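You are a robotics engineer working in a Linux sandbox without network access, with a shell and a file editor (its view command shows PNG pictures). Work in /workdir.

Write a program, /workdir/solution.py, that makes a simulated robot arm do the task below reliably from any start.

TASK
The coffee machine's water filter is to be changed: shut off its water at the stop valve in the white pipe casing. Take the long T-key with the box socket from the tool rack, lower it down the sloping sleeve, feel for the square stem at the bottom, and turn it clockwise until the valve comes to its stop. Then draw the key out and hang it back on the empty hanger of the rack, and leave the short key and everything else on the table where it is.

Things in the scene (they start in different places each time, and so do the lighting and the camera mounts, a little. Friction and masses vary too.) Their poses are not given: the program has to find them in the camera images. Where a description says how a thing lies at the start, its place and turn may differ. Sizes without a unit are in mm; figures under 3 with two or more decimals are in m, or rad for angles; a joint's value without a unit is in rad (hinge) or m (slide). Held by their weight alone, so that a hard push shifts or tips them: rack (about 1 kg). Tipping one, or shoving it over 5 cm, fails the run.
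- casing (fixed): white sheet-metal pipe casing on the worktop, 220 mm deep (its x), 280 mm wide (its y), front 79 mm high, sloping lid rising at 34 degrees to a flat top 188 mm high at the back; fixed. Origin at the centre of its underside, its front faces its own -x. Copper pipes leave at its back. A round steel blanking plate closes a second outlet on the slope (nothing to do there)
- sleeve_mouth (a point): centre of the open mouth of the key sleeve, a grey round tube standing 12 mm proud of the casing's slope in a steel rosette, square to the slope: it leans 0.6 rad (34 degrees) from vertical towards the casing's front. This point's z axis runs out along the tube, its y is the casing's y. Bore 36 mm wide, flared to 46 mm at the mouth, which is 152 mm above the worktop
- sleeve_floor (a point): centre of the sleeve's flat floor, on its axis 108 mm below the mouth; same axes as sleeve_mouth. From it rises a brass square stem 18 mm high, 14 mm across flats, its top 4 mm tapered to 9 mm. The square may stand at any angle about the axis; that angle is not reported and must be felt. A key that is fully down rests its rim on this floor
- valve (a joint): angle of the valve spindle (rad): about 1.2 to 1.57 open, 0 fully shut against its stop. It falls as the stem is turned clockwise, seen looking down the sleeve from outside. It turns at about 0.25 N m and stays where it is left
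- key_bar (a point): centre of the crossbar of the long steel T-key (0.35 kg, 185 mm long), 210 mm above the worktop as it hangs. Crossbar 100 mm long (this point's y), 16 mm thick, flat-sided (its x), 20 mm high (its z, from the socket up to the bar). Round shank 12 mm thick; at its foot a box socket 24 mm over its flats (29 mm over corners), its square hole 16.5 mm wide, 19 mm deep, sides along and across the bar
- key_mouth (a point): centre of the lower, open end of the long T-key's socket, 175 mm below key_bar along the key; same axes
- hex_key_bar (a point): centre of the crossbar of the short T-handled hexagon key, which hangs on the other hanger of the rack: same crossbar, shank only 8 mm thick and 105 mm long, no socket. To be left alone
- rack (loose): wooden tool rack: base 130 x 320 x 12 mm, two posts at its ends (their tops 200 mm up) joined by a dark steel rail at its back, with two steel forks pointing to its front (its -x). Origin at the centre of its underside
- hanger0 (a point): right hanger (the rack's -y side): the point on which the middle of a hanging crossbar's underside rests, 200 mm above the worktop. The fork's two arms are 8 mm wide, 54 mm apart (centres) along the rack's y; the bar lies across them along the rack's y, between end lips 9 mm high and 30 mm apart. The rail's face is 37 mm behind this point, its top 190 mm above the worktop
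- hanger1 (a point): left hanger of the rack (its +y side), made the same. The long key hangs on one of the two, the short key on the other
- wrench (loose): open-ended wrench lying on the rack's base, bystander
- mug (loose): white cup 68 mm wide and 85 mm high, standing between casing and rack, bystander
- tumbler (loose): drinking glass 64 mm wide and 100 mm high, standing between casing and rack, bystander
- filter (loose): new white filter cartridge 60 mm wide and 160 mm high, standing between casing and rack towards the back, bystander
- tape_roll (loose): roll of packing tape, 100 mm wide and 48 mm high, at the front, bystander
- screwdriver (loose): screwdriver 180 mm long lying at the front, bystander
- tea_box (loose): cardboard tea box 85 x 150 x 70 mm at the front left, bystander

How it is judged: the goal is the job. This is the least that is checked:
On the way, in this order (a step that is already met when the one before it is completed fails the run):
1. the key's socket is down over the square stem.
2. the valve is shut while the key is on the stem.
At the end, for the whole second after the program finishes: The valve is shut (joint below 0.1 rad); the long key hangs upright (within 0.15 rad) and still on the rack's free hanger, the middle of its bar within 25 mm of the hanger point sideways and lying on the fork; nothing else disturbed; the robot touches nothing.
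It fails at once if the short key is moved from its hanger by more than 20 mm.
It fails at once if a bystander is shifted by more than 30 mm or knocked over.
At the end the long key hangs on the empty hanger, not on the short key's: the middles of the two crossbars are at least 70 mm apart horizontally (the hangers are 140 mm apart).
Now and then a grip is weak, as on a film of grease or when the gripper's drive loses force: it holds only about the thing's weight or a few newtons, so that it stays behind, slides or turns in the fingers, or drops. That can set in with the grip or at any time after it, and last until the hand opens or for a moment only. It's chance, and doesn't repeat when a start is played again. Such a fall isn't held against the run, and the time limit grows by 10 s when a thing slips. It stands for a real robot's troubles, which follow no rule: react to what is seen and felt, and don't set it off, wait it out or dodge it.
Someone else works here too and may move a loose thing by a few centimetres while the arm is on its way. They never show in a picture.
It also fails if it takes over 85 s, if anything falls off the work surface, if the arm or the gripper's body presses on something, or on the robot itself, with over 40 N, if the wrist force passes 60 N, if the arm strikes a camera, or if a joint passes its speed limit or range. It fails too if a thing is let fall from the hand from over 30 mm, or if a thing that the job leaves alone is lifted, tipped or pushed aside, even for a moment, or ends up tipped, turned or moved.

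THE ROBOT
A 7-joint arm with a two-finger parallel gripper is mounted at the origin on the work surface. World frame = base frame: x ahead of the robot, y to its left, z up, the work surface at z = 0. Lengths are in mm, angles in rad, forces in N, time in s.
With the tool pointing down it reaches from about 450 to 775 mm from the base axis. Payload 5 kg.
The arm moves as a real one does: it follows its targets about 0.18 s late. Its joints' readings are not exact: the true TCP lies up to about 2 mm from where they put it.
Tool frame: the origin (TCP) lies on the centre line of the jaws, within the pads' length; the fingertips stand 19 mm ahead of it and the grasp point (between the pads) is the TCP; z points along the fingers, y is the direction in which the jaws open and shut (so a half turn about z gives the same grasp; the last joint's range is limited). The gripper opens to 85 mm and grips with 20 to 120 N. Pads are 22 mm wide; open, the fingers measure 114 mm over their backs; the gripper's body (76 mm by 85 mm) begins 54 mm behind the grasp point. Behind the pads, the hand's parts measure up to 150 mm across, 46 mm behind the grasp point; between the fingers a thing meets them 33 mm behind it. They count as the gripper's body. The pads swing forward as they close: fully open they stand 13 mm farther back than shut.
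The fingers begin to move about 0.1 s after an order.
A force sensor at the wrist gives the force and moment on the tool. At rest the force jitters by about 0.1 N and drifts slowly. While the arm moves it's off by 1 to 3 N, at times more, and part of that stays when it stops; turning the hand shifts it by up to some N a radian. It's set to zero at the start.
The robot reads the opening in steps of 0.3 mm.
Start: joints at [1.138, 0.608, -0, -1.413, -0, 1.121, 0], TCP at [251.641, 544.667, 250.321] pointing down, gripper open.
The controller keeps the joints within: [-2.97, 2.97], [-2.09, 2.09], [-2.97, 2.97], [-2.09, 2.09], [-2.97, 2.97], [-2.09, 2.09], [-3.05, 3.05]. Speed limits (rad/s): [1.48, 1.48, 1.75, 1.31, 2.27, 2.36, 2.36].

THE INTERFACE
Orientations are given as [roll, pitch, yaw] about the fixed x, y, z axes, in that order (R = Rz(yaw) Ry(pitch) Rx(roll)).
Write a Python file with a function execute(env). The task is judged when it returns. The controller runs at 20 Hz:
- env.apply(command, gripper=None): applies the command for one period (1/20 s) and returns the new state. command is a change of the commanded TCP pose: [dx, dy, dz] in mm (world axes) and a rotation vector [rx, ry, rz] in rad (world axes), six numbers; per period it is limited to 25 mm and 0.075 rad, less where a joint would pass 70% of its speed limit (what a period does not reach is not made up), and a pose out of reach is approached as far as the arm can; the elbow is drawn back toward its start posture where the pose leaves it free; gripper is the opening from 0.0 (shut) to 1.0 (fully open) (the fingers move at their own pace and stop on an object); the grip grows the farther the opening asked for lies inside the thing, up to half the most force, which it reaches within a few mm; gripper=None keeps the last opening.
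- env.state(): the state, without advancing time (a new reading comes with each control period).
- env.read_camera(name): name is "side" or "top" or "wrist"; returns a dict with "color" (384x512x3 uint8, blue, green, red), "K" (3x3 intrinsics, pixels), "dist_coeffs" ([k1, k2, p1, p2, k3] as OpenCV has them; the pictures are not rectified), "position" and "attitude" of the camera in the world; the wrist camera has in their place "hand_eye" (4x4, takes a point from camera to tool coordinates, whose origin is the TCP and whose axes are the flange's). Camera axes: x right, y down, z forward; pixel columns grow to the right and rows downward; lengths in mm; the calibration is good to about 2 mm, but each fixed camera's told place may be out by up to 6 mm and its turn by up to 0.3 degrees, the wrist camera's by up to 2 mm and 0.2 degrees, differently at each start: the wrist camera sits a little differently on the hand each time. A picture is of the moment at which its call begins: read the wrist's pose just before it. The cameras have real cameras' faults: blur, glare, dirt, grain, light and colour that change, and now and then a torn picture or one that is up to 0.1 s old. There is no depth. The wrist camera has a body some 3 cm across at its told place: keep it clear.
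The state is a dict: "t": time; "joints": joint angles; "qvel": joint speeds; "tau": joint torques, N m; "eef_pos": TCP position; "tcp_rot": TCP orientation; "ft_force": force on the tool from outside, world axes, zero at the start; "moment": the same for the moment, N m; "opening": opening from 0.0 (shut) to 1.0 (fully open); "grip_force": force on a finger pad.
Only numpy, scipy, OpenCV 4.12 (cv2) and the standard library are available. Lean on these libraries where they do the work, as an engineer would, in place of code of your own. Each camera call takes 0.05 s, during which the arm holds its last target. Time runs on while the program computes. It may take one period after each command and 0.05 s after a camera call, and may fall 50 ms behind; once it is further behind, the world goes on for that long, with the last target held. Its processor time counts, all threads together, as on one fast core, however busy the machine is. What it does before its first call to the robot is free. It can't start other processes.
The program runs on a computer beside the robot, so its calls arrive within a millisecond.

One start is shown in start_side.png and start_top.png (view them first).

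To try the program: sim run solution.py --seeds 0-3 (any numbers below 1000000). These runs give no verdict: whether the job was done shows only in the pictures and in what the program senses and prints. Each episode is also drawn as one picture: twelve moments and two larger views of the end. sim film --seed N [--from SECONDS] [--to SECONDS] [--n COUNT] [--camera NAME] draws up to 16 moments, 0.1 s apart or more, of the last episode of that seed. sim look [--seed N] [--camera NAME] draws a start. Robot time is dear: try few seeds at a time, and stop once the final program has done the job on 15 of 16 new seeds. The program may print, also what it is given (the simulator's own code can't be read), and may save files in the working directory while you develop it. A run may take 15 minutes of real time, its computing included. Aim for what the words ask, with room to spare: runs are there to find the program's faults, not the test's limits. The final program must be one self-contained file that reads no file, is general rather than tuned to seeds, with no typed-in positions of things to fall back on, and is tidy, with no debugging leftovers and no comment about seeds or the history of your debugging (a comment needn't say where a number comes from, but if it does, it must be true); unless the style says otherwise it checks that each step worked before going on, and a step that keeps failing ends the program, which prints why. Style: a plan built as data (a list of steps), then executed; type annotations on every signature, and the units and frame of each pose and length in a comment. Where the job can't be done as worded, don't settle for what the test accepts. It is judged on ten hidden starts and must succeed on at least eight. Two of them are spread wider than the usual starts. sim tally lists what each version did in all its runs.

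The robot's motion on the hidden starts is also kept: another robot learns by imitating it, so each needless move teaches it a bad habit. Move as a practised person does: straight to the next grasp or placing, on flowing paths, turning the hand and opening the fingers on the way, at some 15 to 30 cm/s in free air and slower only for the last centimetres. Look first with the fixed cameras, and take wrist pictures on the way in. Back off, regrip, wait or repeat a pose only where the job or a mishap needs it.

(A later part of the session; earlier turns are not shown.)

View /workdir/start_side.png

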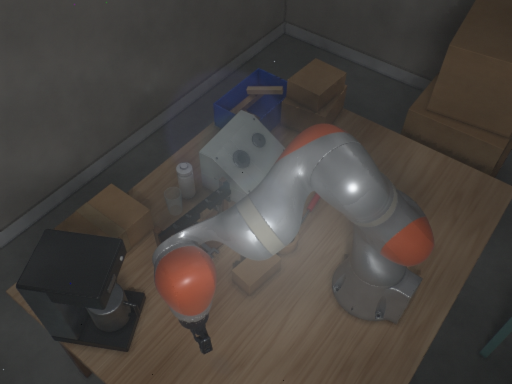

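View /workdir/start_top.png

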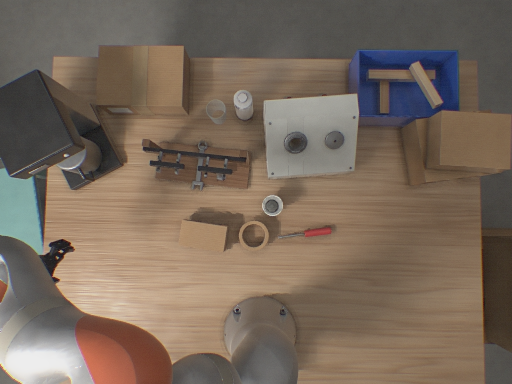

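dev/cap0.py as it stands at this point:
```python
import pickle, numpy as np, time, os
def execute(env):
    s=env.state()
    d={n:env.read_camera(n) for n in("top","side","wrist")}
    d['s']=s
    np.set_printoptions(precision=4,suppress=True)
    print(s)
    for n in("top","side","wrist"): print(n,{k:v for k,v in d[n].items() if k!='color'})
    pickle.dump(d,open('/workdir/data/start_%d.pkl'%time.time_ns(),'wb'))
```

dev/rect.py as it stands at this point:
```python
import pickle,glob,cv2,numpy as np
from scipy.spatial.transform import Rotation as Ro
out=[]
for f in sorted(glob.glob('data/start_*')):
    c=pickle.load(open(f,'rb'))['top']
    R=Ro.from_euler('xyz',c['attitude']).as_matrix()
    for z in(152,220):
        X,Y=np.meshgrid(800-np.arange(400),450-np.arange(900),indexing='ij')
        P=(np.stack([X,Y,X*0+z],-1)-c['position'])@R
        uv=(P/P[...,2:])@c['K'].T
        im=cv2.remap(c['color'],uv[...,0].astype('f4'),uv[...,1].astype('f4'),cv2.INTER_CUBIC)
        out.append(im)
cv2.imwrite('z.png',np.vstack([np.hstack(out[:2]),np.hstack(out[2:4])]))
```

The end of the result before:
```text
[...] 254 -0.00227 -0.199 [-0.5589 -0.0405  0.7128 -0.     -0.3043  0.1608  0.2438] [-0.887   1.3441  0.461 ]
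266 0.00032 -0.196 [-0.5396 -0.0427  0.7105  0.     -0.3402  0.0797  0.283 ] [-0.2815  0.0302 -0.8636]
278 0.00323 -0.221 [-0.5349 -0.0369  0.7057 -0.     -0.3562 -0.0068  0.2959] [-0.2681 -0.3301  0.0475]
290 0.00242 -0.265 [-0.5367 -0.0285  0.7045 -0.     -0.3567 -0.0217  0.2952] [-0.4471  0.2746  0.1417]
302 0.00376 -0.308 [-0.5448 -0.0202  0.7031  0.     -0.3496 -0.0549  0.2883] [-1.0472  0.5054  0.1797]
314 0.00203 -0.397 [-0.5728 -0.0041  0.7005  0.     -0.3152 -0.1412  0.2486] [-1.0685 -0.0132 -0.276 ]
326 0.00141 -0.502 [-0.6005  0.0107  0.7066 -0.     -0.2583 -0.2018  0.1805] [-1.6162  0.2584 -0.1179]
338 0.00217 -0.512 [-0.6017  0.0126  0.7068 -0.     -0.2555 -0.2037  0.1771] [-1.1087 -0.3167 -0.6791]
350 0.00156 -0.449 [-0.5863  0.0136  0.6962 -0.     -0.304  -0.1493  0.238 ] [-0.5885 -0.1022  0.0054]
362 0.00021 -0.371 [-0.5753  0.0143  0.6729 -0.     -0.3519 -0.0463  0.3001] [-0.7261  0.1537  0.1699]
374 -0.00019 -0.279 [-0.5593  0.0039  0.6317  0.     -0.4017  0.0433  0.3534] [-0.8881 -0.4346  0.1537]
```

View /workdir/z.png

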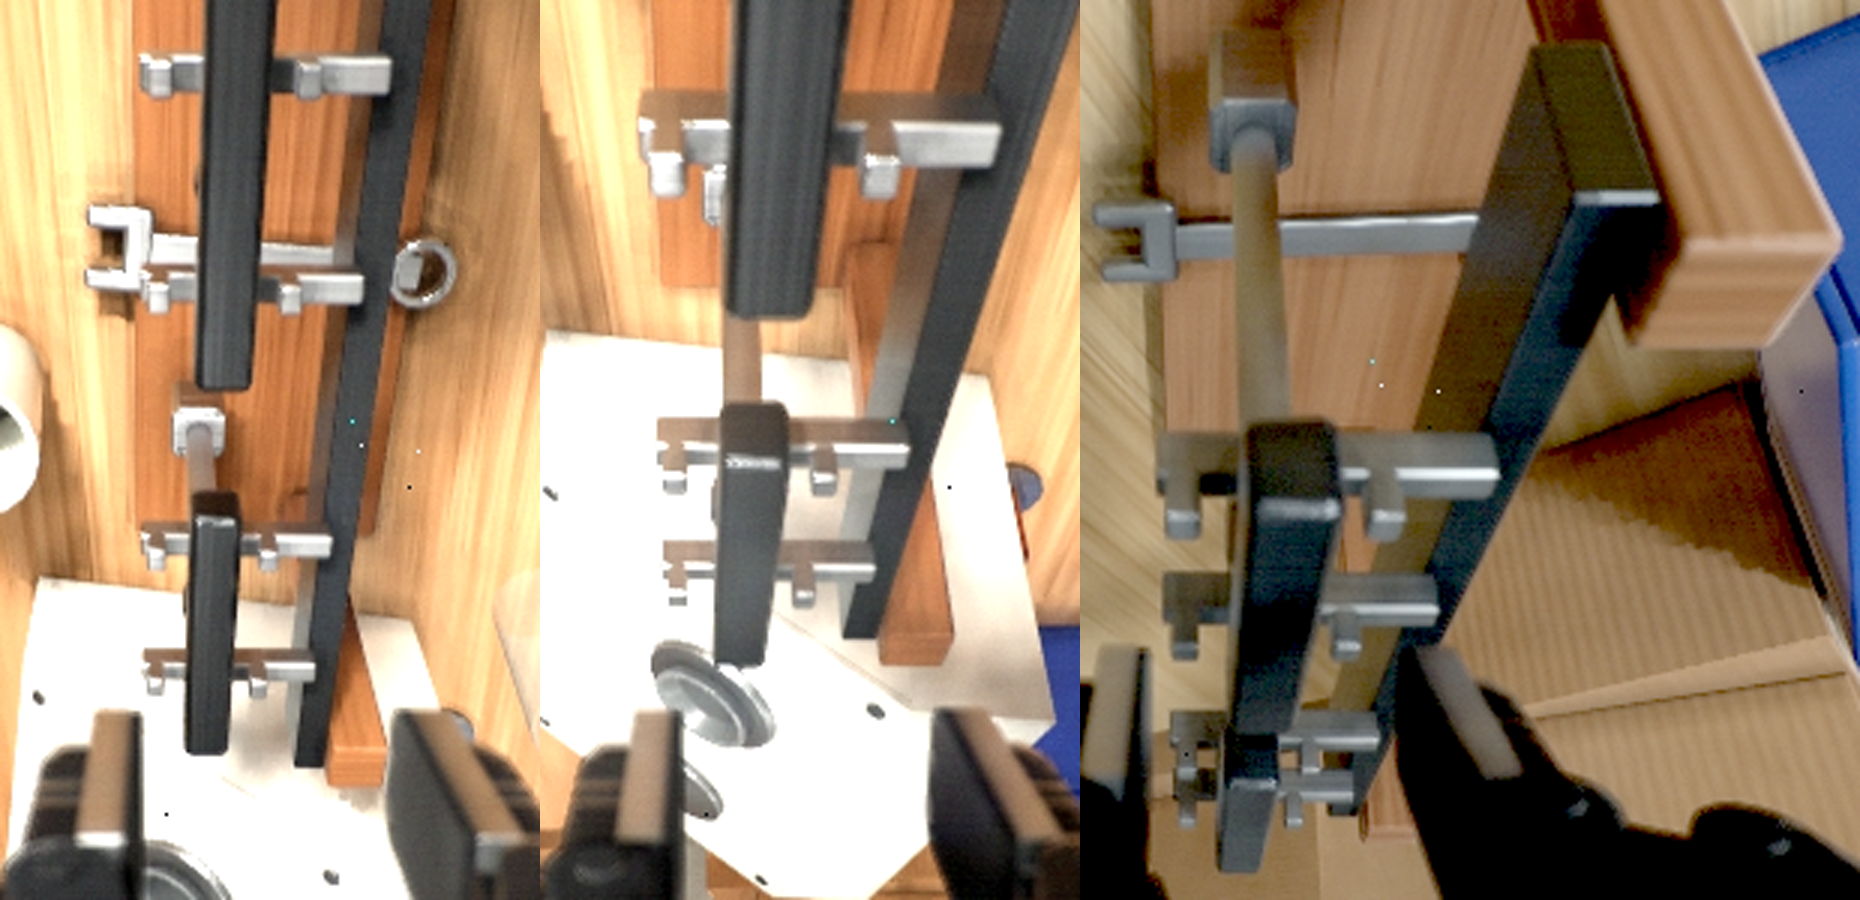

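```bash
cd /workdir; cat > dev/mom.py <<'E'
import pickle,numpy as np
from scipy.spatial.transform import Rotation as Ro
np.set_printoptions(precision=4,suppress=True,linewidth=150)
for k in(0,1):
    l,p,t=pickle.load(open(f'data/ex1_{k}.pkl','rb'))
    R=Ro.from_euler('xyz',[s['tcp_rot'] for _,_,s in l]).as_matrix();M=np.array([s['moment'] for _,_,s in l]);F=np.array([s['ft_force'] for _,_,s in l])
    g=np.array([0,0,-1.])
    A=np.stack([np.cross(R[:,:,j],g).ravel() for j in range(3)]+[np.tile(np.eye(3)[j],len(l)) for j in range(3)],1)
    w=np.linalg.lstsq(A,M.ravel(),rcond=None)[0];r=(M.ravel()-A@w).reshape(-1,3);print(w,r.std(0),abs(r).max(0),F.std(0))
    print(np.corrcoef(np.c_[r,np.cross(R[:,:,2],F)].T)[:3,3:])
    for i in range(20,330,15): print(i,r[i],F[i])
    print([round(s['opening'],3) for _,_,s in l[:30]])
E
python3 dev/mom.py; cat > dev/tri.py <<'E'
import pickle,cv2,numpy as np
from scipy.spatial.transform import Rotation as Ro
def rect(s,c,O,ex,ey,n=800,sc=2.5):
    R=Ro.from_euler('xyz',s['tcp_rot']).as_matrix();T=np.eye(4);T[:3,:3]=R;T[:3,3]=s['eef_pos'];T=T@c['hand_eye']
    a,b=np.meshgrid((np.arange(600)-300)/sc,(np.arange(n)-n/2)/sc,indexing='ij')
    P=(O-a[...,None]*ex-b[...,None]*ey-T[:3,3])@T[:3,:3];x=P[...,:2]/P[...,2:];x*=1+c['dist_coeffs'][0]*(x**2).sum(-1,keepdims=True)
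    uv=x*c['K'][0,0]+c['K'][:2,2]
    return cv2.remap(c['color'],uv[...,0].astype('f4'),uv[...,1].astype('f4'),cv2.INTER_CUBIC)
out=[]
for k,sl,cy in((0,(523,-103,152),-.18),(1,(490,229,152),.22)):
    l,p,t=pickle.load(open(f'data/ex1_{k}.pkl','rb'))
    S=(Ro.from_euler('z',cy)*Ro.from_euler('y',-.6)).as_matrix()
    out.append(np.hstack([rect(*p[i],np.array(sl)-12*S[:,2]-60*S[:,1],S[:,0],S[:,1]) for i in(5,8)]))
cv2.imwrite('z.png',np.vstack(out))
E
python3 dev/tri.py
```

View /workdir/z.png

```text
[-0.0263  0.0033  1.1307 -0.0197  0.0087 -0.007 ] [0.0134 0.0112 0.0128] [0.0496 0.0484 0.0436] [0.6673 0.7845 0.5925]
[[ 0.2947  0.0962 -0.0974]
 [ 0.0528  0.4262 -0.0369]
 [ 0.5243  0.12    0.6267]]
20 [0.0143 0.0144 0.0073] [-0.3481  0.3708 -0.7075]
35 [-0.0129 -0.0067  0.0108] [ 0.497 -0.203 -0.861]
50 [-0.0188 -0.0057  0.0058] [-0.7455 -0.9167 -0.6745]
65 [-0.0076  0.012   0.003 ] [-0.7242 -0.1087 -0.0946]
80 [ 0.004   0.013  -0.0052] [-0.3823 -0.4455 -0.5065]
95 [0.0104 0.0009 0.0011] [-0.4422 -0.1555 -1.0019]
110 [ 0.0024 -0.0136  0.0008] [-0.4264 -0.4444 -0.2381]
125 [ 0.018  -0.007   0.0037] [-0.4279  0.1076 -0.973 ]
140 [-0.0055 -0.0058  0.0004] [-0.9844  0.0614 -1.7519]
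155 [ 0.0093 -0.0001 -0.003 ] [-0.4725 -0.0755 -0.6795]
170 [ 0.018  -0.0089  0.003 ] [ 0.4017  0.5953 -1.1717]
185 [-0.0024  0.0053 -0.0007] [ 0.3857  0.0009 -1.2376]
200 [-0.0129 -0.0072  0.013 ] [ 0.4919 -0.878   0.1397]
215 [-0.008   0.0044  0.0134] [ 0.3431 -0.4945 -0.1741]
230 [-0.0131 -0.0094  0.0167] [-0.2133 -1.0094  0.0892]
245 [ 0.0028 -0.0176  0.0168] [ 0.6619  0.0128 -0.3622]
260 [0.0059 0.0274 0.0021] [ 0.2284  0.1476 -0.4976]
275 [-0.0086 -0.0067  0.0032] [ 0.5015  0.2932 -0.1926]
290 [-0.0048 -0.0052 -0.0011] [ 0.5883 -0.8234 -0.4904]
305 [ 0.0204 -0.0174 -0.0121] [ 0.9471 -0.7899  0.4749]
320 [-0.0035 -0.0041 -0.0368] [-0.206  -2.1868 -0.2603]
[0.999, 0.999, 0.936, 0.857, 0.775, 0.693, 0.605, 0.513, 0.454, 0.45, 0.45, 0.45, 0.45, 0.45, 0.45, 0.45, 0.45, 0.45, 0.45, 0.45, 0.45, 0.45, 0.45, 0.45, 0.45, 0.45, 0.45, 0.45, 0.45, 0.45]
[ 0.0009 -0.008   1.1224  0.009   0.0049  0.004 ] [0.0147 0.0116 0.0075] [0.0452 0.0498 0.0229] [0.7118 0.6205 0.7222]
[[ 0.3734  0.0343 -0.0371]
 [ 0.1161  0.3576 -0.0731]
 [ 0.0677 -0.3639 -0.1112]]
20 [ 0.0138  0.0172 -0.0033] [-1.5897  0.7293 -0.3976]
35 [-0.0084  0.0022 -0.0021] [0.9273 1.0556 3.1669]
50 [-0.0283 -0.004   0.0031] [-0.2432  0.8102  0.682 ]
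65 [-0.008   0.0053 -0.0009] [-0.2459  0.0229  0.0804]
80 [-0.0063  0.0021 -0.0017] [0.3428 0.1258 0.9685]
95 [ 0.0119 -0.0089  0.006 ] [0.3071 0.5348 0.3444]
110 [-0.0017  0.0037 -0.0036] [-0.1927  0.1304 -0.3517]
125 [ 0.0162 -0.0012  0.0022] [ 0.0443  0.6707 -0.2248]
140 [-0.0052  0.0139  0.0065] [-0.031   0.1972 -0.3446]
155 [-0.0013 -0.0023 -0.0084] [0.5382 0.3935 0.3942]
170 [-0.0247 -0.0123  0.0153] [ 0.9311 -0.7668  0.0825]
185 [ 0.0043 -0.0018  0.0036] [0.7922 1.3793 0.9589]
200 [ 0.0213  0.018  -0.0012] [ 1.486  -0.2468  0.2477]
215 [-0.0115 -0.0043 -0.0063] [0.1478 0.3573 0.5577]
230 [-0.0012 -0.012   0.0112] [-0.9054  0.5308  1.5939]
245 [-0.0006 -0.014   0.0136] [-0.3356  0.8387  1.0836]
260 [ 0.0083  0.0026 -0.0007] [-0.2777  0.0814  0.2899]
275 [-0.0039 -0.0129  0.0004] [ 0.7702 -0.0703  0.6745]
290 [0.0075 0.0026 0.0051] [-0.4471  0.2746  0.1417]
305 [ 0.0069 -0.0058 -0.0098] [-1.1075 -0.7089 -0.5961]
320 [-0.0013  0.0001 -0.0056] [-0.787   0.4243 -0.5346]
[0.999, 0.999, 0.936, 0.857, 0.775, 0.693, 0.605, 0.513, 0.454, 0.45, 0.45, 0.45, 0.45, 0.45, 0.45, 0.45, 0.45, 0.45, 0.45, 0.45, 0.45, 0.45, 0.45, 0.45, 0.45, 0.45, 0.45, 0.45, 0.45, 0.45]
```

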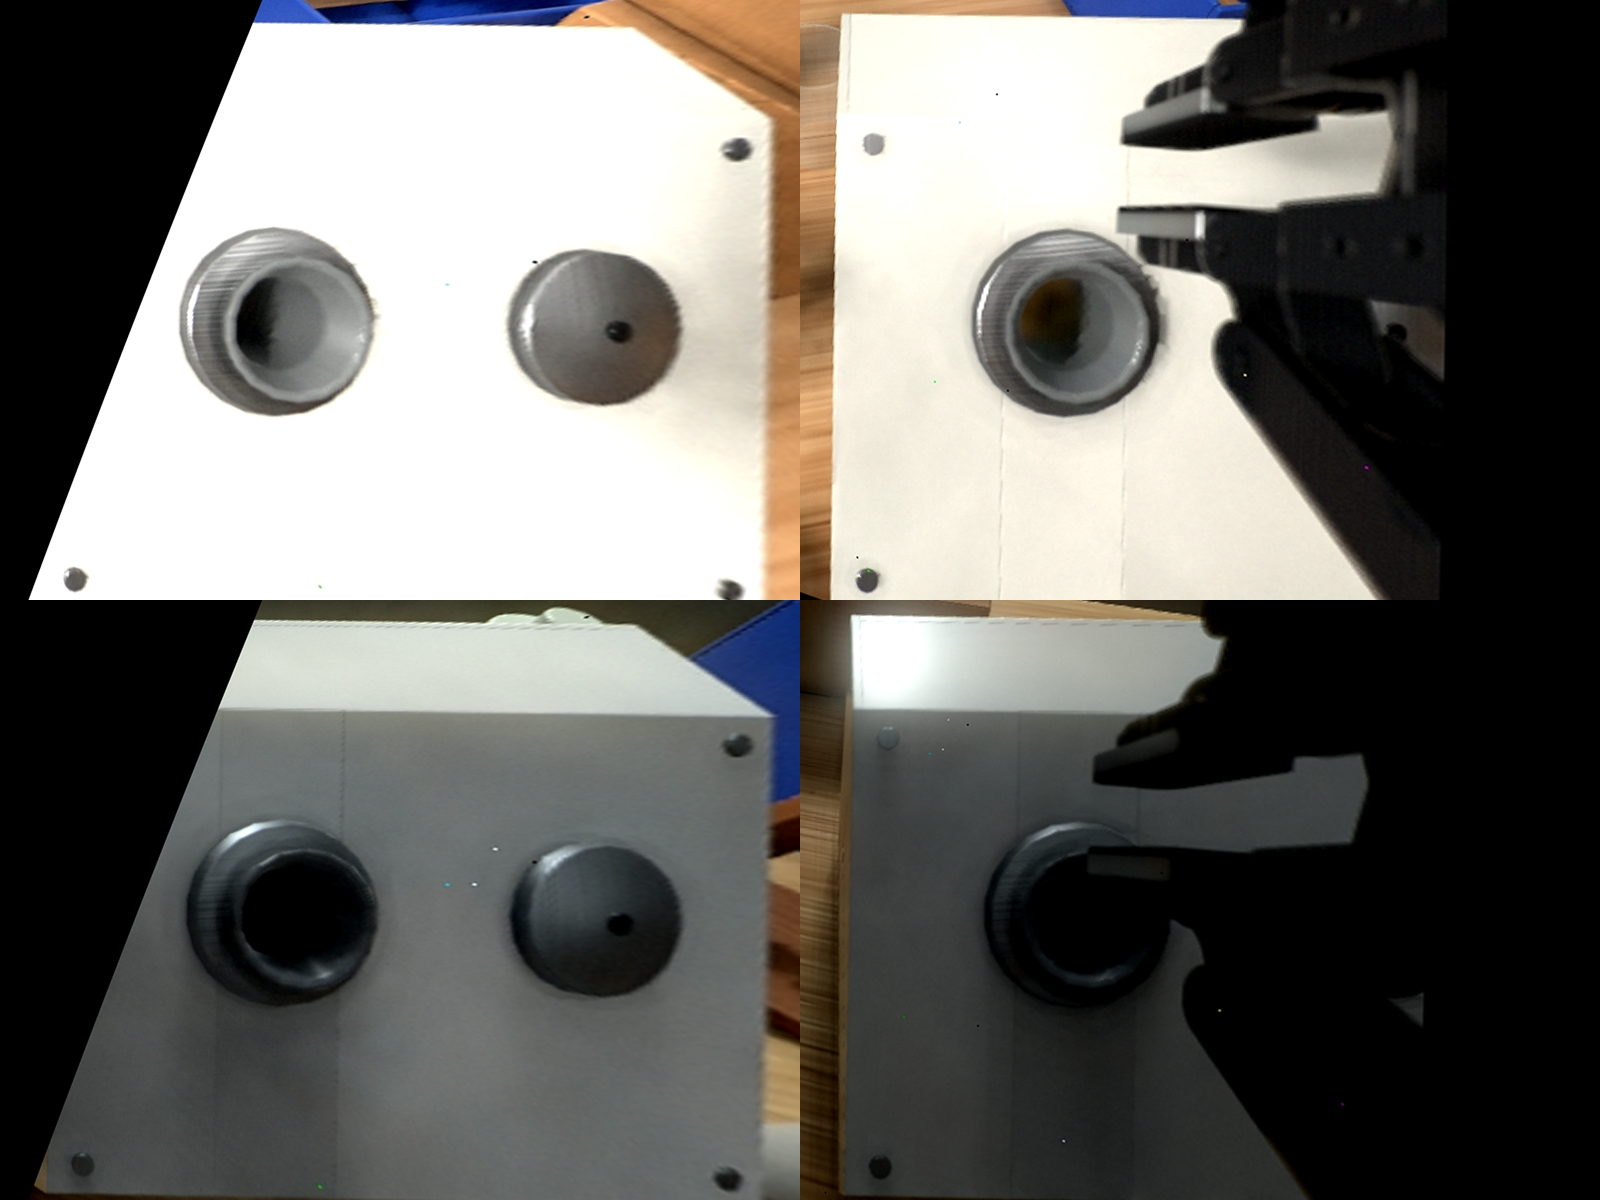

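```bash
cd /workdir; rm data/start_*; cat > dev/cap0.py <<'E'
import pickle, time
def execute(env):
    d={n:env.read_camera(n) for n in("top","side")}
    pickle.dump(d,open('/workdir/data/start_%d.pkl'%time.time_ns(),'wb'))
E
sim run dev/cap0.py --seeds 0-23 | tail -1
python3 - <<'E'
import pickle,glob,cv2,numpy as np,os
L=[cv2.GaussianBlur(cv2.imread(f'looks/top_{i}.png',0),(0,0),1).astype(float).ravel() for i in range(24)]
for f in glob.glob('data/start_*'):
    a=cv2.GaussianBlur(cv2.cvtColor(pickle.load(open(f,'rb'))['top']['color'],6),(0,0),1).astype(float).ravel()
    os.rename(f,'data/s%02d.pkl'%np.argmax([np.corrcoef(a,l)[0,1] for l in L]))
E
ls data
cat > dev/p1_geom.py <<'E'
# ---------------------------------------------------------------- geometry

def pose(position: ArrayLike = (0, 0, 0), turn: ArrayLike = (0, 0, 0)) -> Array:
    """4x4 pose from a position (mm) and a rotation vector (rad), both in the parent frame."""
    matrix = np.eye(4)
    matrix[:3, :3] = cv2.Rodrigues(np.array(turn, float))[0]
    matrix[:3, 3] = position
    return matrix


def pose_rpy(position: ArrayLike, rpy: ArrayLike) -> Array:
    """4x4 pose from a position (mm) and roll, pitch, yaw (rad), both in the parent frame."""
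    return pose(position, Rotation.from_euler("xyz", rpy).as_rotvec())


def yawed(angle: float) -> Array:
    """Pose turned by `angle` (rad) about z."""
    return pose(turn=(0, 0, angle))


def yaw_of(frame: Array) -> float:
    """Heading (rad) of a frame whose y axis is about level in its parent."""
    return float(np.arctan2(-frame[0, 1], frame[1, 1]))


def turn_between(start: Array, end: Array) -> Array:
    """Rotation vector (rad, parent axes) that takes the attitude of `start` to that of `end`."""
    return Rotation.from_matrix(end[:3, :3] @ start[:3, :3].T).as_rotvec()


def place(frame: Array, points: ArrayLike) -> Array:
    """Points (mm) given in `frame`, expressed in its parent."""
    return np.asarray(points) @ frame[:3, :3].T + frame[:3, 3]


def unit(vectors: Array) -> Array:
    """Vectors scaled to length one along the last axis."""
    return vectors / (np.linalg.norm(vectors, axis=-1, keepdims=True) + 1e-9)


def middle_pose(frames: Sequence[Array]) -> Array:
    """Componentwise median of nearby poses (mm, common parent frame)."""
    last = frames[-1]
    result = pose(turn=np.median([turn_between(last, frame) for frame in frames], axis=0)) @ last
    result[:3, 3] = np.median([frame[:3, 3] for frame in frames], axis=0)
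    return result


E
cat > dev/p2_vis.py <<'E'
# ---------------------------------------------------------------- shapes and vision

@dataclass(frozen=True)
class Box:
    """Block between two corners (mm, the thing's frame). shade: -1 darker than its surroundings, 0 unknown."""
    low: tuple[float, float, float]
    high: tuple[float, float, float]
    shade: int = 0


@dataclass(frozen=True)
class Shape:
    """Outline model. Each row of `edges`: point (mm), tangent, normals of the two faces, shade; thing's frame."""
    edges: Array
    solids: tuple[Box, ...]


def edge_rows(start: ArrayLike, end: ArrayLike, face_a: ArrayLike, face_b: ArrayLike, shade: int,
              spacing: float) -> Array:
    """Samples about `spacing` mm apart on the straight edge from `start` to `end` (mm, thing's frame)."""
    span = np.subtract(end, start)
    count = max(3, round(np.linalg.norm(span) / spacing))
    points = start + np.outer((np.arange(count) + 1) / (count + 1), span)
    return np.c_[points, np.tile(np.r_[unit(span), face_a, face_b, shade], (count, 1))]


def box_edges(box: Box, spacing: float) -> Array:
    """Samples about `spacing` mm apart on the twelve edges of a box."""
    rows, axes, corners = [], np.eye(3), (box.low, box.high)
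    for along, side_a, side_b in product(range(3), (0, 1), (0, 1)):
        a, b = (along + 1) % 3, (along + 2) % 3
        base = axes[a] * corners[side_a][a] + axes[b] * corners[side_b][b]
        rows.append(edge_rows(base + axes[along] * box.low[along], base + axes[along] * box.high[along],
                              axes[a] * (2 * side_a - 1), axes[b] * (2 * side_b - 1), box.shade, spacing))
    return np.vstack(rows)


def disc_edges(frame: Array, radius: float, count: int) -> Array:
    """Samples on the rim of a flat dark disc (radius in mm) in the xy plane of `frame` (thing's frame)."""
    angles = np.linspace(0, 2 * np.pi, count, endpoint=False)
    out = np.outer(np.cos(angles), frame[:3, 0]) + np.outer(np.sin(angles), frame[:3, 1])
    up = frame[:3, 2]
    return np.c_[frame[:3, 3] + radius * out, np.cross(up, out), 0.01 * out + up, 0.01 * out - up, -np.ones(count)]


def rod_edges(radius: float, bottom: float, top: float, spacing: float) -> Array:
    """Samples along a round rod on the z axis (mm, thing's frame), taken as a prism of 16 sides."""
    around = [np.array([np.cos(a), np.sin(a), 0]) for a in np.arange(33) * np.pi / 16]
    return np.vstack([edge_rows(radius * around[i] + (0, 0, bottom), radius * around[i] + (0, 0, top),
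                                around[i - 1], around[i + 1], 0, spacing) for i in range(1, 32, 2)])


def block_shape(parts: Sequence[tuple[Box, float]], hiding: Sequence[Box] = ()) -> Shape:
    """Shape made of boxes, each with its sample spacing (mm); `hiding` boxes only block the view."""
    return Shape(np.vstack([box_edges(*part) for part in parts]), (*(box for box, _ in parts), *hiding))


def bar_box(centre: ArrayLike) -> Box:
    """A key's crossbar around `centre` (mm, thing's frame)."""
    return Box(tuple(np.subtract(centre, BAR_HALF)), tuple(np.add(centre, BAR_HALF)), -1)


def rack_shape(keyed: Sequence[int]) -> Shape:
    """The rack (mm, rack frame), with a crossbar on each hanger in `keyed` (-1 right, +1 left)."""
    parts = [(Box((37, -152, 160), (49, 152, 190), -1), 12.0), (Box((-35, -160, 0), (95, 160, 12)), 30.0)]
    for side in (-1, 1):
        parts.append((Box((49, 141 * side - 11, 12), (71, 141 * side + 11, 200)), 30.0))
        for arm in (HANGER_Y * side - 27, HANGER_Y * side + 27):
            parts.append((Box((-22, arm - 4, 190), (43, arm + 4, 200)), 8.0))
    return block_shape(parts + [(bar_box((0, HANGER_Y * side, BAR_HEIGHT)), 6.0) for side in keyed])


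def casing_shape() -> Shape:
    """The casing's lid with rosette and blanking plate (mm, casing frame)."""
    front, crease, back, half = (-110, 79), (49, 188), (110, 188), 144
    slope, ahead, up = SLEEVE[:3, 2], np.array([1, 0, 0]), np.array([0, 0, 1])
    rows = [disc_edges(SLEEVE @ pose((0, 0, -12)), 37, 48), disc_edges(SLEEVE @ pose((0, -128, -12)), 31, 24),
            edge_rows((front[0], -half, front[1]), (front[0], half, front[1]), slope, -ahead, 0, 12),
            edge_rows((front[0], -half, 0), (front[0], half, 0), -up, -ahead, 1, 24),
            edge_rows((back[0], -half, back[1]), (back[0], half, back[1]), up, ahead, 1, 12)]
    for side, (start, end, face) in product((-1, 1), ((front, crease, slope), (crease, back, up))):
        rows.append(edge_rows((start[0], side * half, start[1]), (end[0], side * half, end[1]),
                              face, (0, side, 0), 1, 12))
    return Shape(np.vstack(rows), ())


class View:
    """One undistorted picture with its camera's pose (mm, world)."""

    def __init__(self, shot: dict, tool: Array | None = None, opening: float = 0.0) -> None:
        """`tool`: TCP pose (mm, world) and `opening` (mm) at the moment of a wrist picture."""
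        self.intrinsics = np.asarray(shot["K"])
        colour = shot["color"]
        if np.abs(shot["dist_coeffs"]).max() > 1e-4:
            colour = cv2.undistort(colour, self.intrinsics, np.asarray(shot["dist_coeffs"]))
        self.image = cv2.log(cv2.GaussianBlur(colour.astype(np.float32), (5, 5), 0.8) + 12)
        self.free = np.zeros(colour.shape[:2], np.uint8)
        self.free[6:-6, 6:-6] = 1
        self.tool = tool
        self.camera = pose_rpy(shot["position"], shot["attitude"]) if tool is None else tool @ shot["hand_eye"]
        if tool is not None:
            for side in (-1, 1):
                finger = [(x, side * (opening / 2 + y), z) for x in (-13, 13) for y, z in FINGER_PROFILE]
                hull = cv2.convexHull(self.pixels(place(tool, finger)).astype(np.int32))
                cv2.fillConvexPoly(self.free, hull, 0)
            self.free[int(self.pixels(place(tool, PALM_EDGE))[1]):] = 0

    def pixels(self, points: Array) -> Array:
        """Pixel (column, row) of points (mm, world)."""
        rays = (points - self.camera[:3, 3]) @ self.camera[:3, :3] @ self.intrinsics.T
        return rays[..., :2] / np.maximum(rays[..., 2:], 1.0)

    def shows(self, pixels: Array) -> Array:
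        """Which pixels lie inside the picture and clear of the fingers."""
        column, row = np.clip(pixels, 0, np.array(self.free.shape[::-1]) - 1).astype(int).T
        return self.free[row, column] > 0

    def outline(self, shape: Shape, frame: Array) -> Array:
        """Rows of the shape's edges that form its visible outline when it is at `frame` (mm, world)."""
        eye = place(inv(frame), self.camera[:3, 3])
        edges = shape.edges
        sight = eye - edges[:, :3]
        edges = edges[(sight * edges[:, 6:9]).sum(1) * (sight * edges[:, 9:12]).sum(1) < 0]
        edges = edges[self.shows(self.pixels(place(frame, edges[:, :3])))]
        if shape.solids:
            sight = unit(eye - edges[:, :3]) + 1e-9
            bounds = np.array([(box.low, box.high) for box in shape.solids])[:, :, None, :]
            reach = (bounds - edges[:, :3]) / sight
            enter, leave = reach.min(1).max(2), reach.max(1).min(2)
            edges = edges[~(leave > np.maximum(enter, 0) + 0.5).any(0)]
        return edges

    def contrast(self, edges: Array, frame: Array, reach: int) -> tuple[Array, Array, Array]:
        """Points (mm, world), outward image normals, and edge strength at -reach..reach pixels along them."""
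        points = place(frame, edges[:, :3])
        pixels = self.pixels(points)
        along = unit(self.pixels(place(frame, edges[:, :3] + edges[:, 3:6])) - pixels)
        normals = along[:, ::-1] * (1, -1)
        outward = self.pixels(place(frame, edges[:, :3] + edges[:, 6:9] + edges[:, 9:12])) - pixels
        normals *= np.where((normals * outward).sum(1) < 0, -1, 1)[:, None]
        taps = pixels[:, None] + normals[:, None] * np.arange(-reach - 1, reach + 2)[:, None]
        profile = cv2.remap(self.image, taps.astype(np.float32), None, cv2.INTER_LINEAR,
                            borderMode=cv2.BORDER_REPLICATE)
        rise = profile[:, 2:] - profile[:, :-2]
        shade = edges[:, 12:]
        strength = np.where(shade < 0, rise[..., 2], np.where(shade > 0, -rise[..., 0], np.abs(rise).max(2)))
        return points, normals, np.maximum(strength, 0)


@dataclass(frozen=True)
class Match:
    """A fitted pose (mm, world), the share of its outline that was found, and how many samples were in view."""
    frame: Array
    support: float
    samples: int


def fit_outline(view: View, shape: Shape, guess: Array, slack: ArrayLike,
                reaches: Sequence[int] = (8, 5, 3, 2, 2)) -> Match:
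    """Pull a shape from `guess` (mm, world) onto the picture's edges, searching `reaches` pixels in turn.

    `slack`: how far the guess may be off along (mm) and about (rad) its own three axes.
    """
    frame, moved, slack = guess, np.zeros(6), np.asarray(slack) + 1e-6
    edges = view.outline(shape, guess)
    if len(edges) < 12:
        return Match(guess, 0.0, len(edges))
    for reach in reaches:
        points, normals, strength = view.contrast(edges, frame, reach + 1)
        left, mid, right = strength[:, :-2], strength[:, 1:-1], strength[:, 2:]
        offsets = np.arange(-reach, reach + 1)
        peaks = np.where((mid >= left) & (mid > right), mid, 0)
        best = np.arange(len(edges)), (np.sqrt(peaks) * np.exp(-0.5 * (offsets / reach) ** 2)).argmax(1)
        error = offsets[best[1]] + np.clip(
            0.5 * (right - left)[best] / ((2 * mid - left - right)[best] + 1e-6), -0.5, 0.5)
        quality = peaks[best] ** 2 / (peaks[best] ** 2 + EDGE_CONTRAST ** 2)
        nudges = np.array([*(np.broadcast_to(axis, points.shape) for axis in frame[:3, :3].T),
                           *(np.cross(axis, points - frame[:3, 3]) for axis in frame[:3, :3].T)])
        jacobian = ((view.pixels(points + 1e-3 * nudges) - view.pixels(points)) * normals).sum(2).T * 1e3
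        step = np.zeros(6)
        for scale in (reach, reach / 2, reach / 3):
            weighted = jacobian.T * (0.25 * quality / (1 + ((error - jacobian @ step) / scale) ** 2) ** 2)
            step = np.linalg.solve(weighted @ jacobian + np.diag(slack ** -2), weighted @ error - moved / slack ** 2)
        frame, moved = frame @ pose(step[:3], step[3:]), moved + step
    return Match(frame, float(np.mean(quality * (np.abs(error - jacobian @ step) < 1.3))), len(edges))


def search_table(view: View, shape: Shape, centre: Array, spread: tuple[float, float], turns: Array,
                 cell: float, count: int) -> list[Array]:
    """The `count` likeliest poses (mm, world) of a thing standing on the table.

    They lie within `spread` (mm, along its x and y) and `turns` (rad) of `centre`, on a grid of `cell` mm.
    """
    edges = view.outline(shape, centre)
    edges = edges[np.abs(edges[:, 5]) < 0.7]
    if len(edges) < 12:
        return []
    heights, level = np.unique(np.round(edges[:, 2] / cell) * cell, return_inverse=True)
    spots = np.array([np.round(place(yawed(turn), edges[:, :3])[:, :2] / cell) for turn in turns], int)
    span = np.round(np.divide(spread, cell)).astype(int)
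    corner = spots.min((0, 1)) - span
    size = spots.max((0, 1)) + span + 1 - corner
    camera = view.intrinsics @ (inv(view.camera) @ centre)[:3]
    channel = np.ascontiguousarray(view.image[..., 2])
    slopes = []
    for height in heights:
        plane = np.array([[0, cell, cell * corner[0]], [cell, 0, cell * corner[1]], [0, 0, height], [0, 0, 1]])
        flat = cv2.GaussianBlur(cv2.warpPerspective(
            channel, camera @ plane, tuple(size[::-1]), flags=cv2.INTER_LINEAR | cv2.WARP_INVERSE_MAP,
            borderMode=cv2.BORDER_REPLICATE), (5, 5), 0.8)
        slope = np.array(np.gradient(flat))
        slopes.append(slope / np.sqrt((slope ** 2).sum(0) + (EDGE_CONTRAST / 1.5) ** 2))
    across = unit(edges[:, [4, 3]] * (1, -1))
    eye = place(inv(centre), view.camera[:3, 3])
    outside = edges[:, :3] + edges[:, 6:9] + edges[:, 9:12] - eye
    outside = eye + outside * ((edges[:, 2] - eye[2]) / outside[:, 2])[:, None] - edges[:, :3]
    across *= np.where((across * outside[:, :2]).sum(1) < 0, -1, 1)[:, None]
    rows, columns = 2 * span + 1
    scores = np.zeros((len(turns), rows, columns), np.float32)
    for score, turn, starts in zip(scores, turns, spots - span - corner):
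        normals = (across @ yawed(turn)[:2, :2].T).tolist()
        for (row, column), (nx, ny), index, shade in zip(starts.tolist(), normals, level, edges[:, 12]):
            window = slopes[index][:, row:row + rows, column:column + columns]
            rise = nx * window[0] + ny * window[1]
            score += rise if shade < 0 else -rise if shade > 0 else np.abs(rise)
    peaks = np.argwhere(scores == maximum_filter(scores, 5))
    peaks = peaks[np.argsort(-scores[tuple(peaks.T)])[:count]]
    return [centre @ pose((*((peak[1:] - span) * cell), 0), (0, 0, turns[peak[0]])) for peak in peaks]


E
cat > dev/p0_head.py <<'E'
from __future__ import annotations
from collections import deque
from collections.abc import Callable, Sequence
from dataclasses import dataclass, field
from itertools import product
from typing import Any
import cv2
import numpy as np
from numpy.linalg import inv
from numpy.typing import ArrayLike
from scipy.ndimage import maximum_filter
from scipy.spatial.transform import Rotation
Array = np.ndarray
cv2.setNumThreads(1)
BAR_HALF=(8,50,10);HANGER_Y=70;BAR_HEIGHT=210;EDGE_CONTRAST=.1
FINGER_PROFILE=((-2,21),(14,21),(50,-25),(-2,-50),(70,-50));PALM_EDGE=(20,0,-25)
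E
cat > dev/v.py <<'E'
import pickle,time,glob
exec(open('/workdir/dev/p0_head.py').read()+open('/workdir/dev/p1_geom.py').read()+"SLEEVE=pose((-24.6,52,152),(0,-.6,0))\n"+open('/workdir/dev/p2_vis.py').read())
np.set_printoptions(precision=2,suppress=True,linewidth=150)
def draw(im,v,sh,fr,sc,col=(0,255,0)):
    for u in v.pixels(place(fr,v.outline(sh,fr)[:,:3])): cv2.circle(im,tuple(((u+.5)*sc-.5).round().astype(int).tolist()),1,col,-1)
def big(v,sc):
    a=np.exp(v.image)-12;a=(255*(np.clip(a,0,255)/a.max())**.7).astype('u1');return cv2.resize(a,None,fx=sc,fy=sc,interpolation=cv2.INTER_CUBIC)
E
cat > dev/t1.py <<'E'
exec(open('/workdir/dev/v.py').read())
RK=rack_shape((-1,1));CS=casing_shape();ims=[];res={}
for i in range(24):
    d=pickle.load(open('data/s%02d.pkl'%i,'rb'));v=View(d['top']);im=big(v,3);t=time.time();out=[]
    for sh in(RK,CS):
        c=search_table(v,sh,pose((560,0,0)),(200,480),np.arange(-.9,.91,.06),5,4)
        m=[fit_outline(v,sh,g,(15,15,5,0,0,.1),(4,3,2,2)) for g in c];b=max(m,key=lambda m:m.support)
        draw(im,v,sh,b.frame,3);out.append(b.frame)
        print(i,np.array([x.support for x in m]),b.frame[:3,3],round(yaw_of(b.frame),2),end=' | ')
    print(round(time.time()-t,2));ims.append(im[270:690,330:1260]);res[i]=out
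pickle.dump(res,open('data/res.pkl','wb'))
cv2.imwrite('z.png',np.vstack([np.hstack(ims[r*2:r*2+2]) for r in range(3)]))
E
python3 dev/t1.py
```

View /workdir/z.png

```text
24 run
ex1_0.pkl
ex1_1.pkl
s00.pkl
s01.pkl
s02.pkl
s03.pkl
s04.pkl
s05.pkl
s06.pkl
s07.pkl
s08.pkl
s09.pkl
s10.pkl
s11.pkl
s12.pkl
s13.pkl
s14.pkl
s15.pkl
s16.pkl
s17.pkl
s18.pkl
s19.pkl
s20.pkl
s21.pkl
s22.pkl
s23.pkl
0 [0.56 0.39 0.34 0.37] [547.14 194.56   0.27] -0.05 | 0 [0.72 0.24 0.28 0.2 ] [ 533.75 -159.06   -1.59] -0.18 | 0.27
1 [0.79 0.45 0.39 0.31] [ 549.37 -251.37   -0.1 ] -0.51 | 1 [0.55 0.26 0.22 0.17] [519.49 184.14  -0.81] 0.21 | 0.26
2 [0.71 0.42 0.45 0.36] [501.64 204.38  -0.54] -0.51 | 2 [0.72 0.28 0.22 0.32] [ 579.58 -259.46   -1.46] -0.16 | 0.25
3 [0.7  0.4  0.44 0.3 ] [ 531.26 -271.48    0.47] 0.26 | 3 [0.81 0.25 0.21 0.25] [566.36 152.3   -0.1 ] -0.47 | 0.26
4 [0.6  0.39 0.36 0.26] [531.55 199.94   0.04] 0.2 | 4 [0.61 0.23 0.23 0.33] [ 621.16 -244.9    -1.67] -0.17 | 0.25
5 [0.73 0.41 0.43 0.43] [ 515.86 -179.86   -0.37] -0.49 | 5 [0.62 0.29 0.38 0.19] [570.28 228.34  -1.02] 0.26 | 0.24
6 [0.67 0.42 0.38 0.34] [582.18 239.53   0.26] -0.08 | 6 [0.73 0.33 0.3  0.29] [ 570.35 -246.65   -1.55] -0.29 | 0.25
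7 [0.75 0.44 0.43 0.35] [ 539.12 -263.39   -0.82] -0.22 | 7 [0.78 0.31 0.31 0.24] [573.38 268.01  -1.56] -0.11 | 0.23
8 [0.73 0.51 0.36 0.32] [482.2  215.07   0.13] -0.11 | 8 [0.72 0.36 0.32 0.32] [ 512.13 -295.64   -1.15] -0.31 | 0.22
9 [0.72 0.48 0.46 0.37] [ 591.46 -266.95   -0.31] 0.17 | 9 [0.79 0.35 0.33 0.25] [616.05 275.09  -0.61] 0.11 | 0.24
10 [0.58 0.36 0.27 0.25] [549.09 276.2    0.08] 0.28 | 10 [0.7  0.28 0.3  0.27] [ 627.   -264.46   -1.8 ] -0.14 | 0.23
11 [0.44 0.2  0.22 0.18] [408.52 354.44   0.37] 0.14 | 11 [0.71 0.29 0.28 0.24] [ 513.42 -285.24   -2.  ] -0.61 | 0.23
12 [0.73 0.33 0.26 0.35] [ 529.6  -153.22    0.12] 0.15 | 12 [0.74 0.34 0.19 0.27] [579.99 233.85  -0.29] -0.13 | 0.24
13 [0.71 0.48 0.39 0.4 ] [ 599.25 -175.37    0.4 ] -0.41 | 13 [0.74 0.29 0.33 0.23] [544.21 246.96  -1.1 ] 0.25 | 0.23
14 [0.71 0.43 0.42 0.28] [ 537.93 -265.65    0.2 ] 0.12 | 14 [0.78 0.28 0.35 0.28] [599.81 256.14  -0.87] 0.15 | 0.23
15 [0.76 0.48 0.32 0.36] [539.37 161.37  -0.04] -0.35 | 15 [0.69 0.37 0.21 0.31] [ 558.27 -255.27   -1.46] -0.13 | 0.23
16 [0.7  0.43 0.36 0.31] [ 521.62 -310.16    0.63] 0.19 | 16 [0.78 0.26 0.26 0.23] [597.76 213.76  -0.76] -0.06 | 0.23
17 [0.69 0.35 0.3  0.3 ] [530.4  145.51   0.16] -0.36 | 17 [0.75 0.29 0.25 0.3 ] [ 612.53 -260.66   -2.03] -0.05 | 0.23
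18 [0.7  0.44 0.46 0.37] [ 512.93 -261.25   -0.72] -0.26 | 18 [0.78 0.28 0.24 0.29] [628.88 252.83  -0.66] -0.17 | 0.24
19 [0.72 0.48 0.41 0.38] [ 555.91 -208.86   -0.92] -0.24 | 19 [0.8  0.28 0.3  0.27] [577.89 265.71  -0.87] -0.18 | 0.23
20 [0.7  0.45 0.38 0.37] [ 465.19 -251.28    0.79] 0.04 | 20 [0.79 0.36 0.28 0.35] [583.53 217.96  -1.18] 0.01 | 0.22
21 [0.6  0.3  0.33 0.4 ] [526.65 269.74   0.75] -0.55 | 21 [0.72 0.3  0.27 0.31] [ 619.53 -236.16   -1.81] -0.17 | 0.23
22 [0.72 0.5  0.27 0.29] [ 523.94 -253.58    0.17] 0.23 | 22 [0.63 0.33 0.32 0.3 ] [587.81 274.93  -0.89] 0.05 | 0.24
23 [0.6  0.36 0.4  0.32] [489.2  296.07   0.37] -0.15 | 23 [0.69 0.31 0.24 0.28] [ 606.28 -243.25   -1.56] -0.16 | 0.24
```

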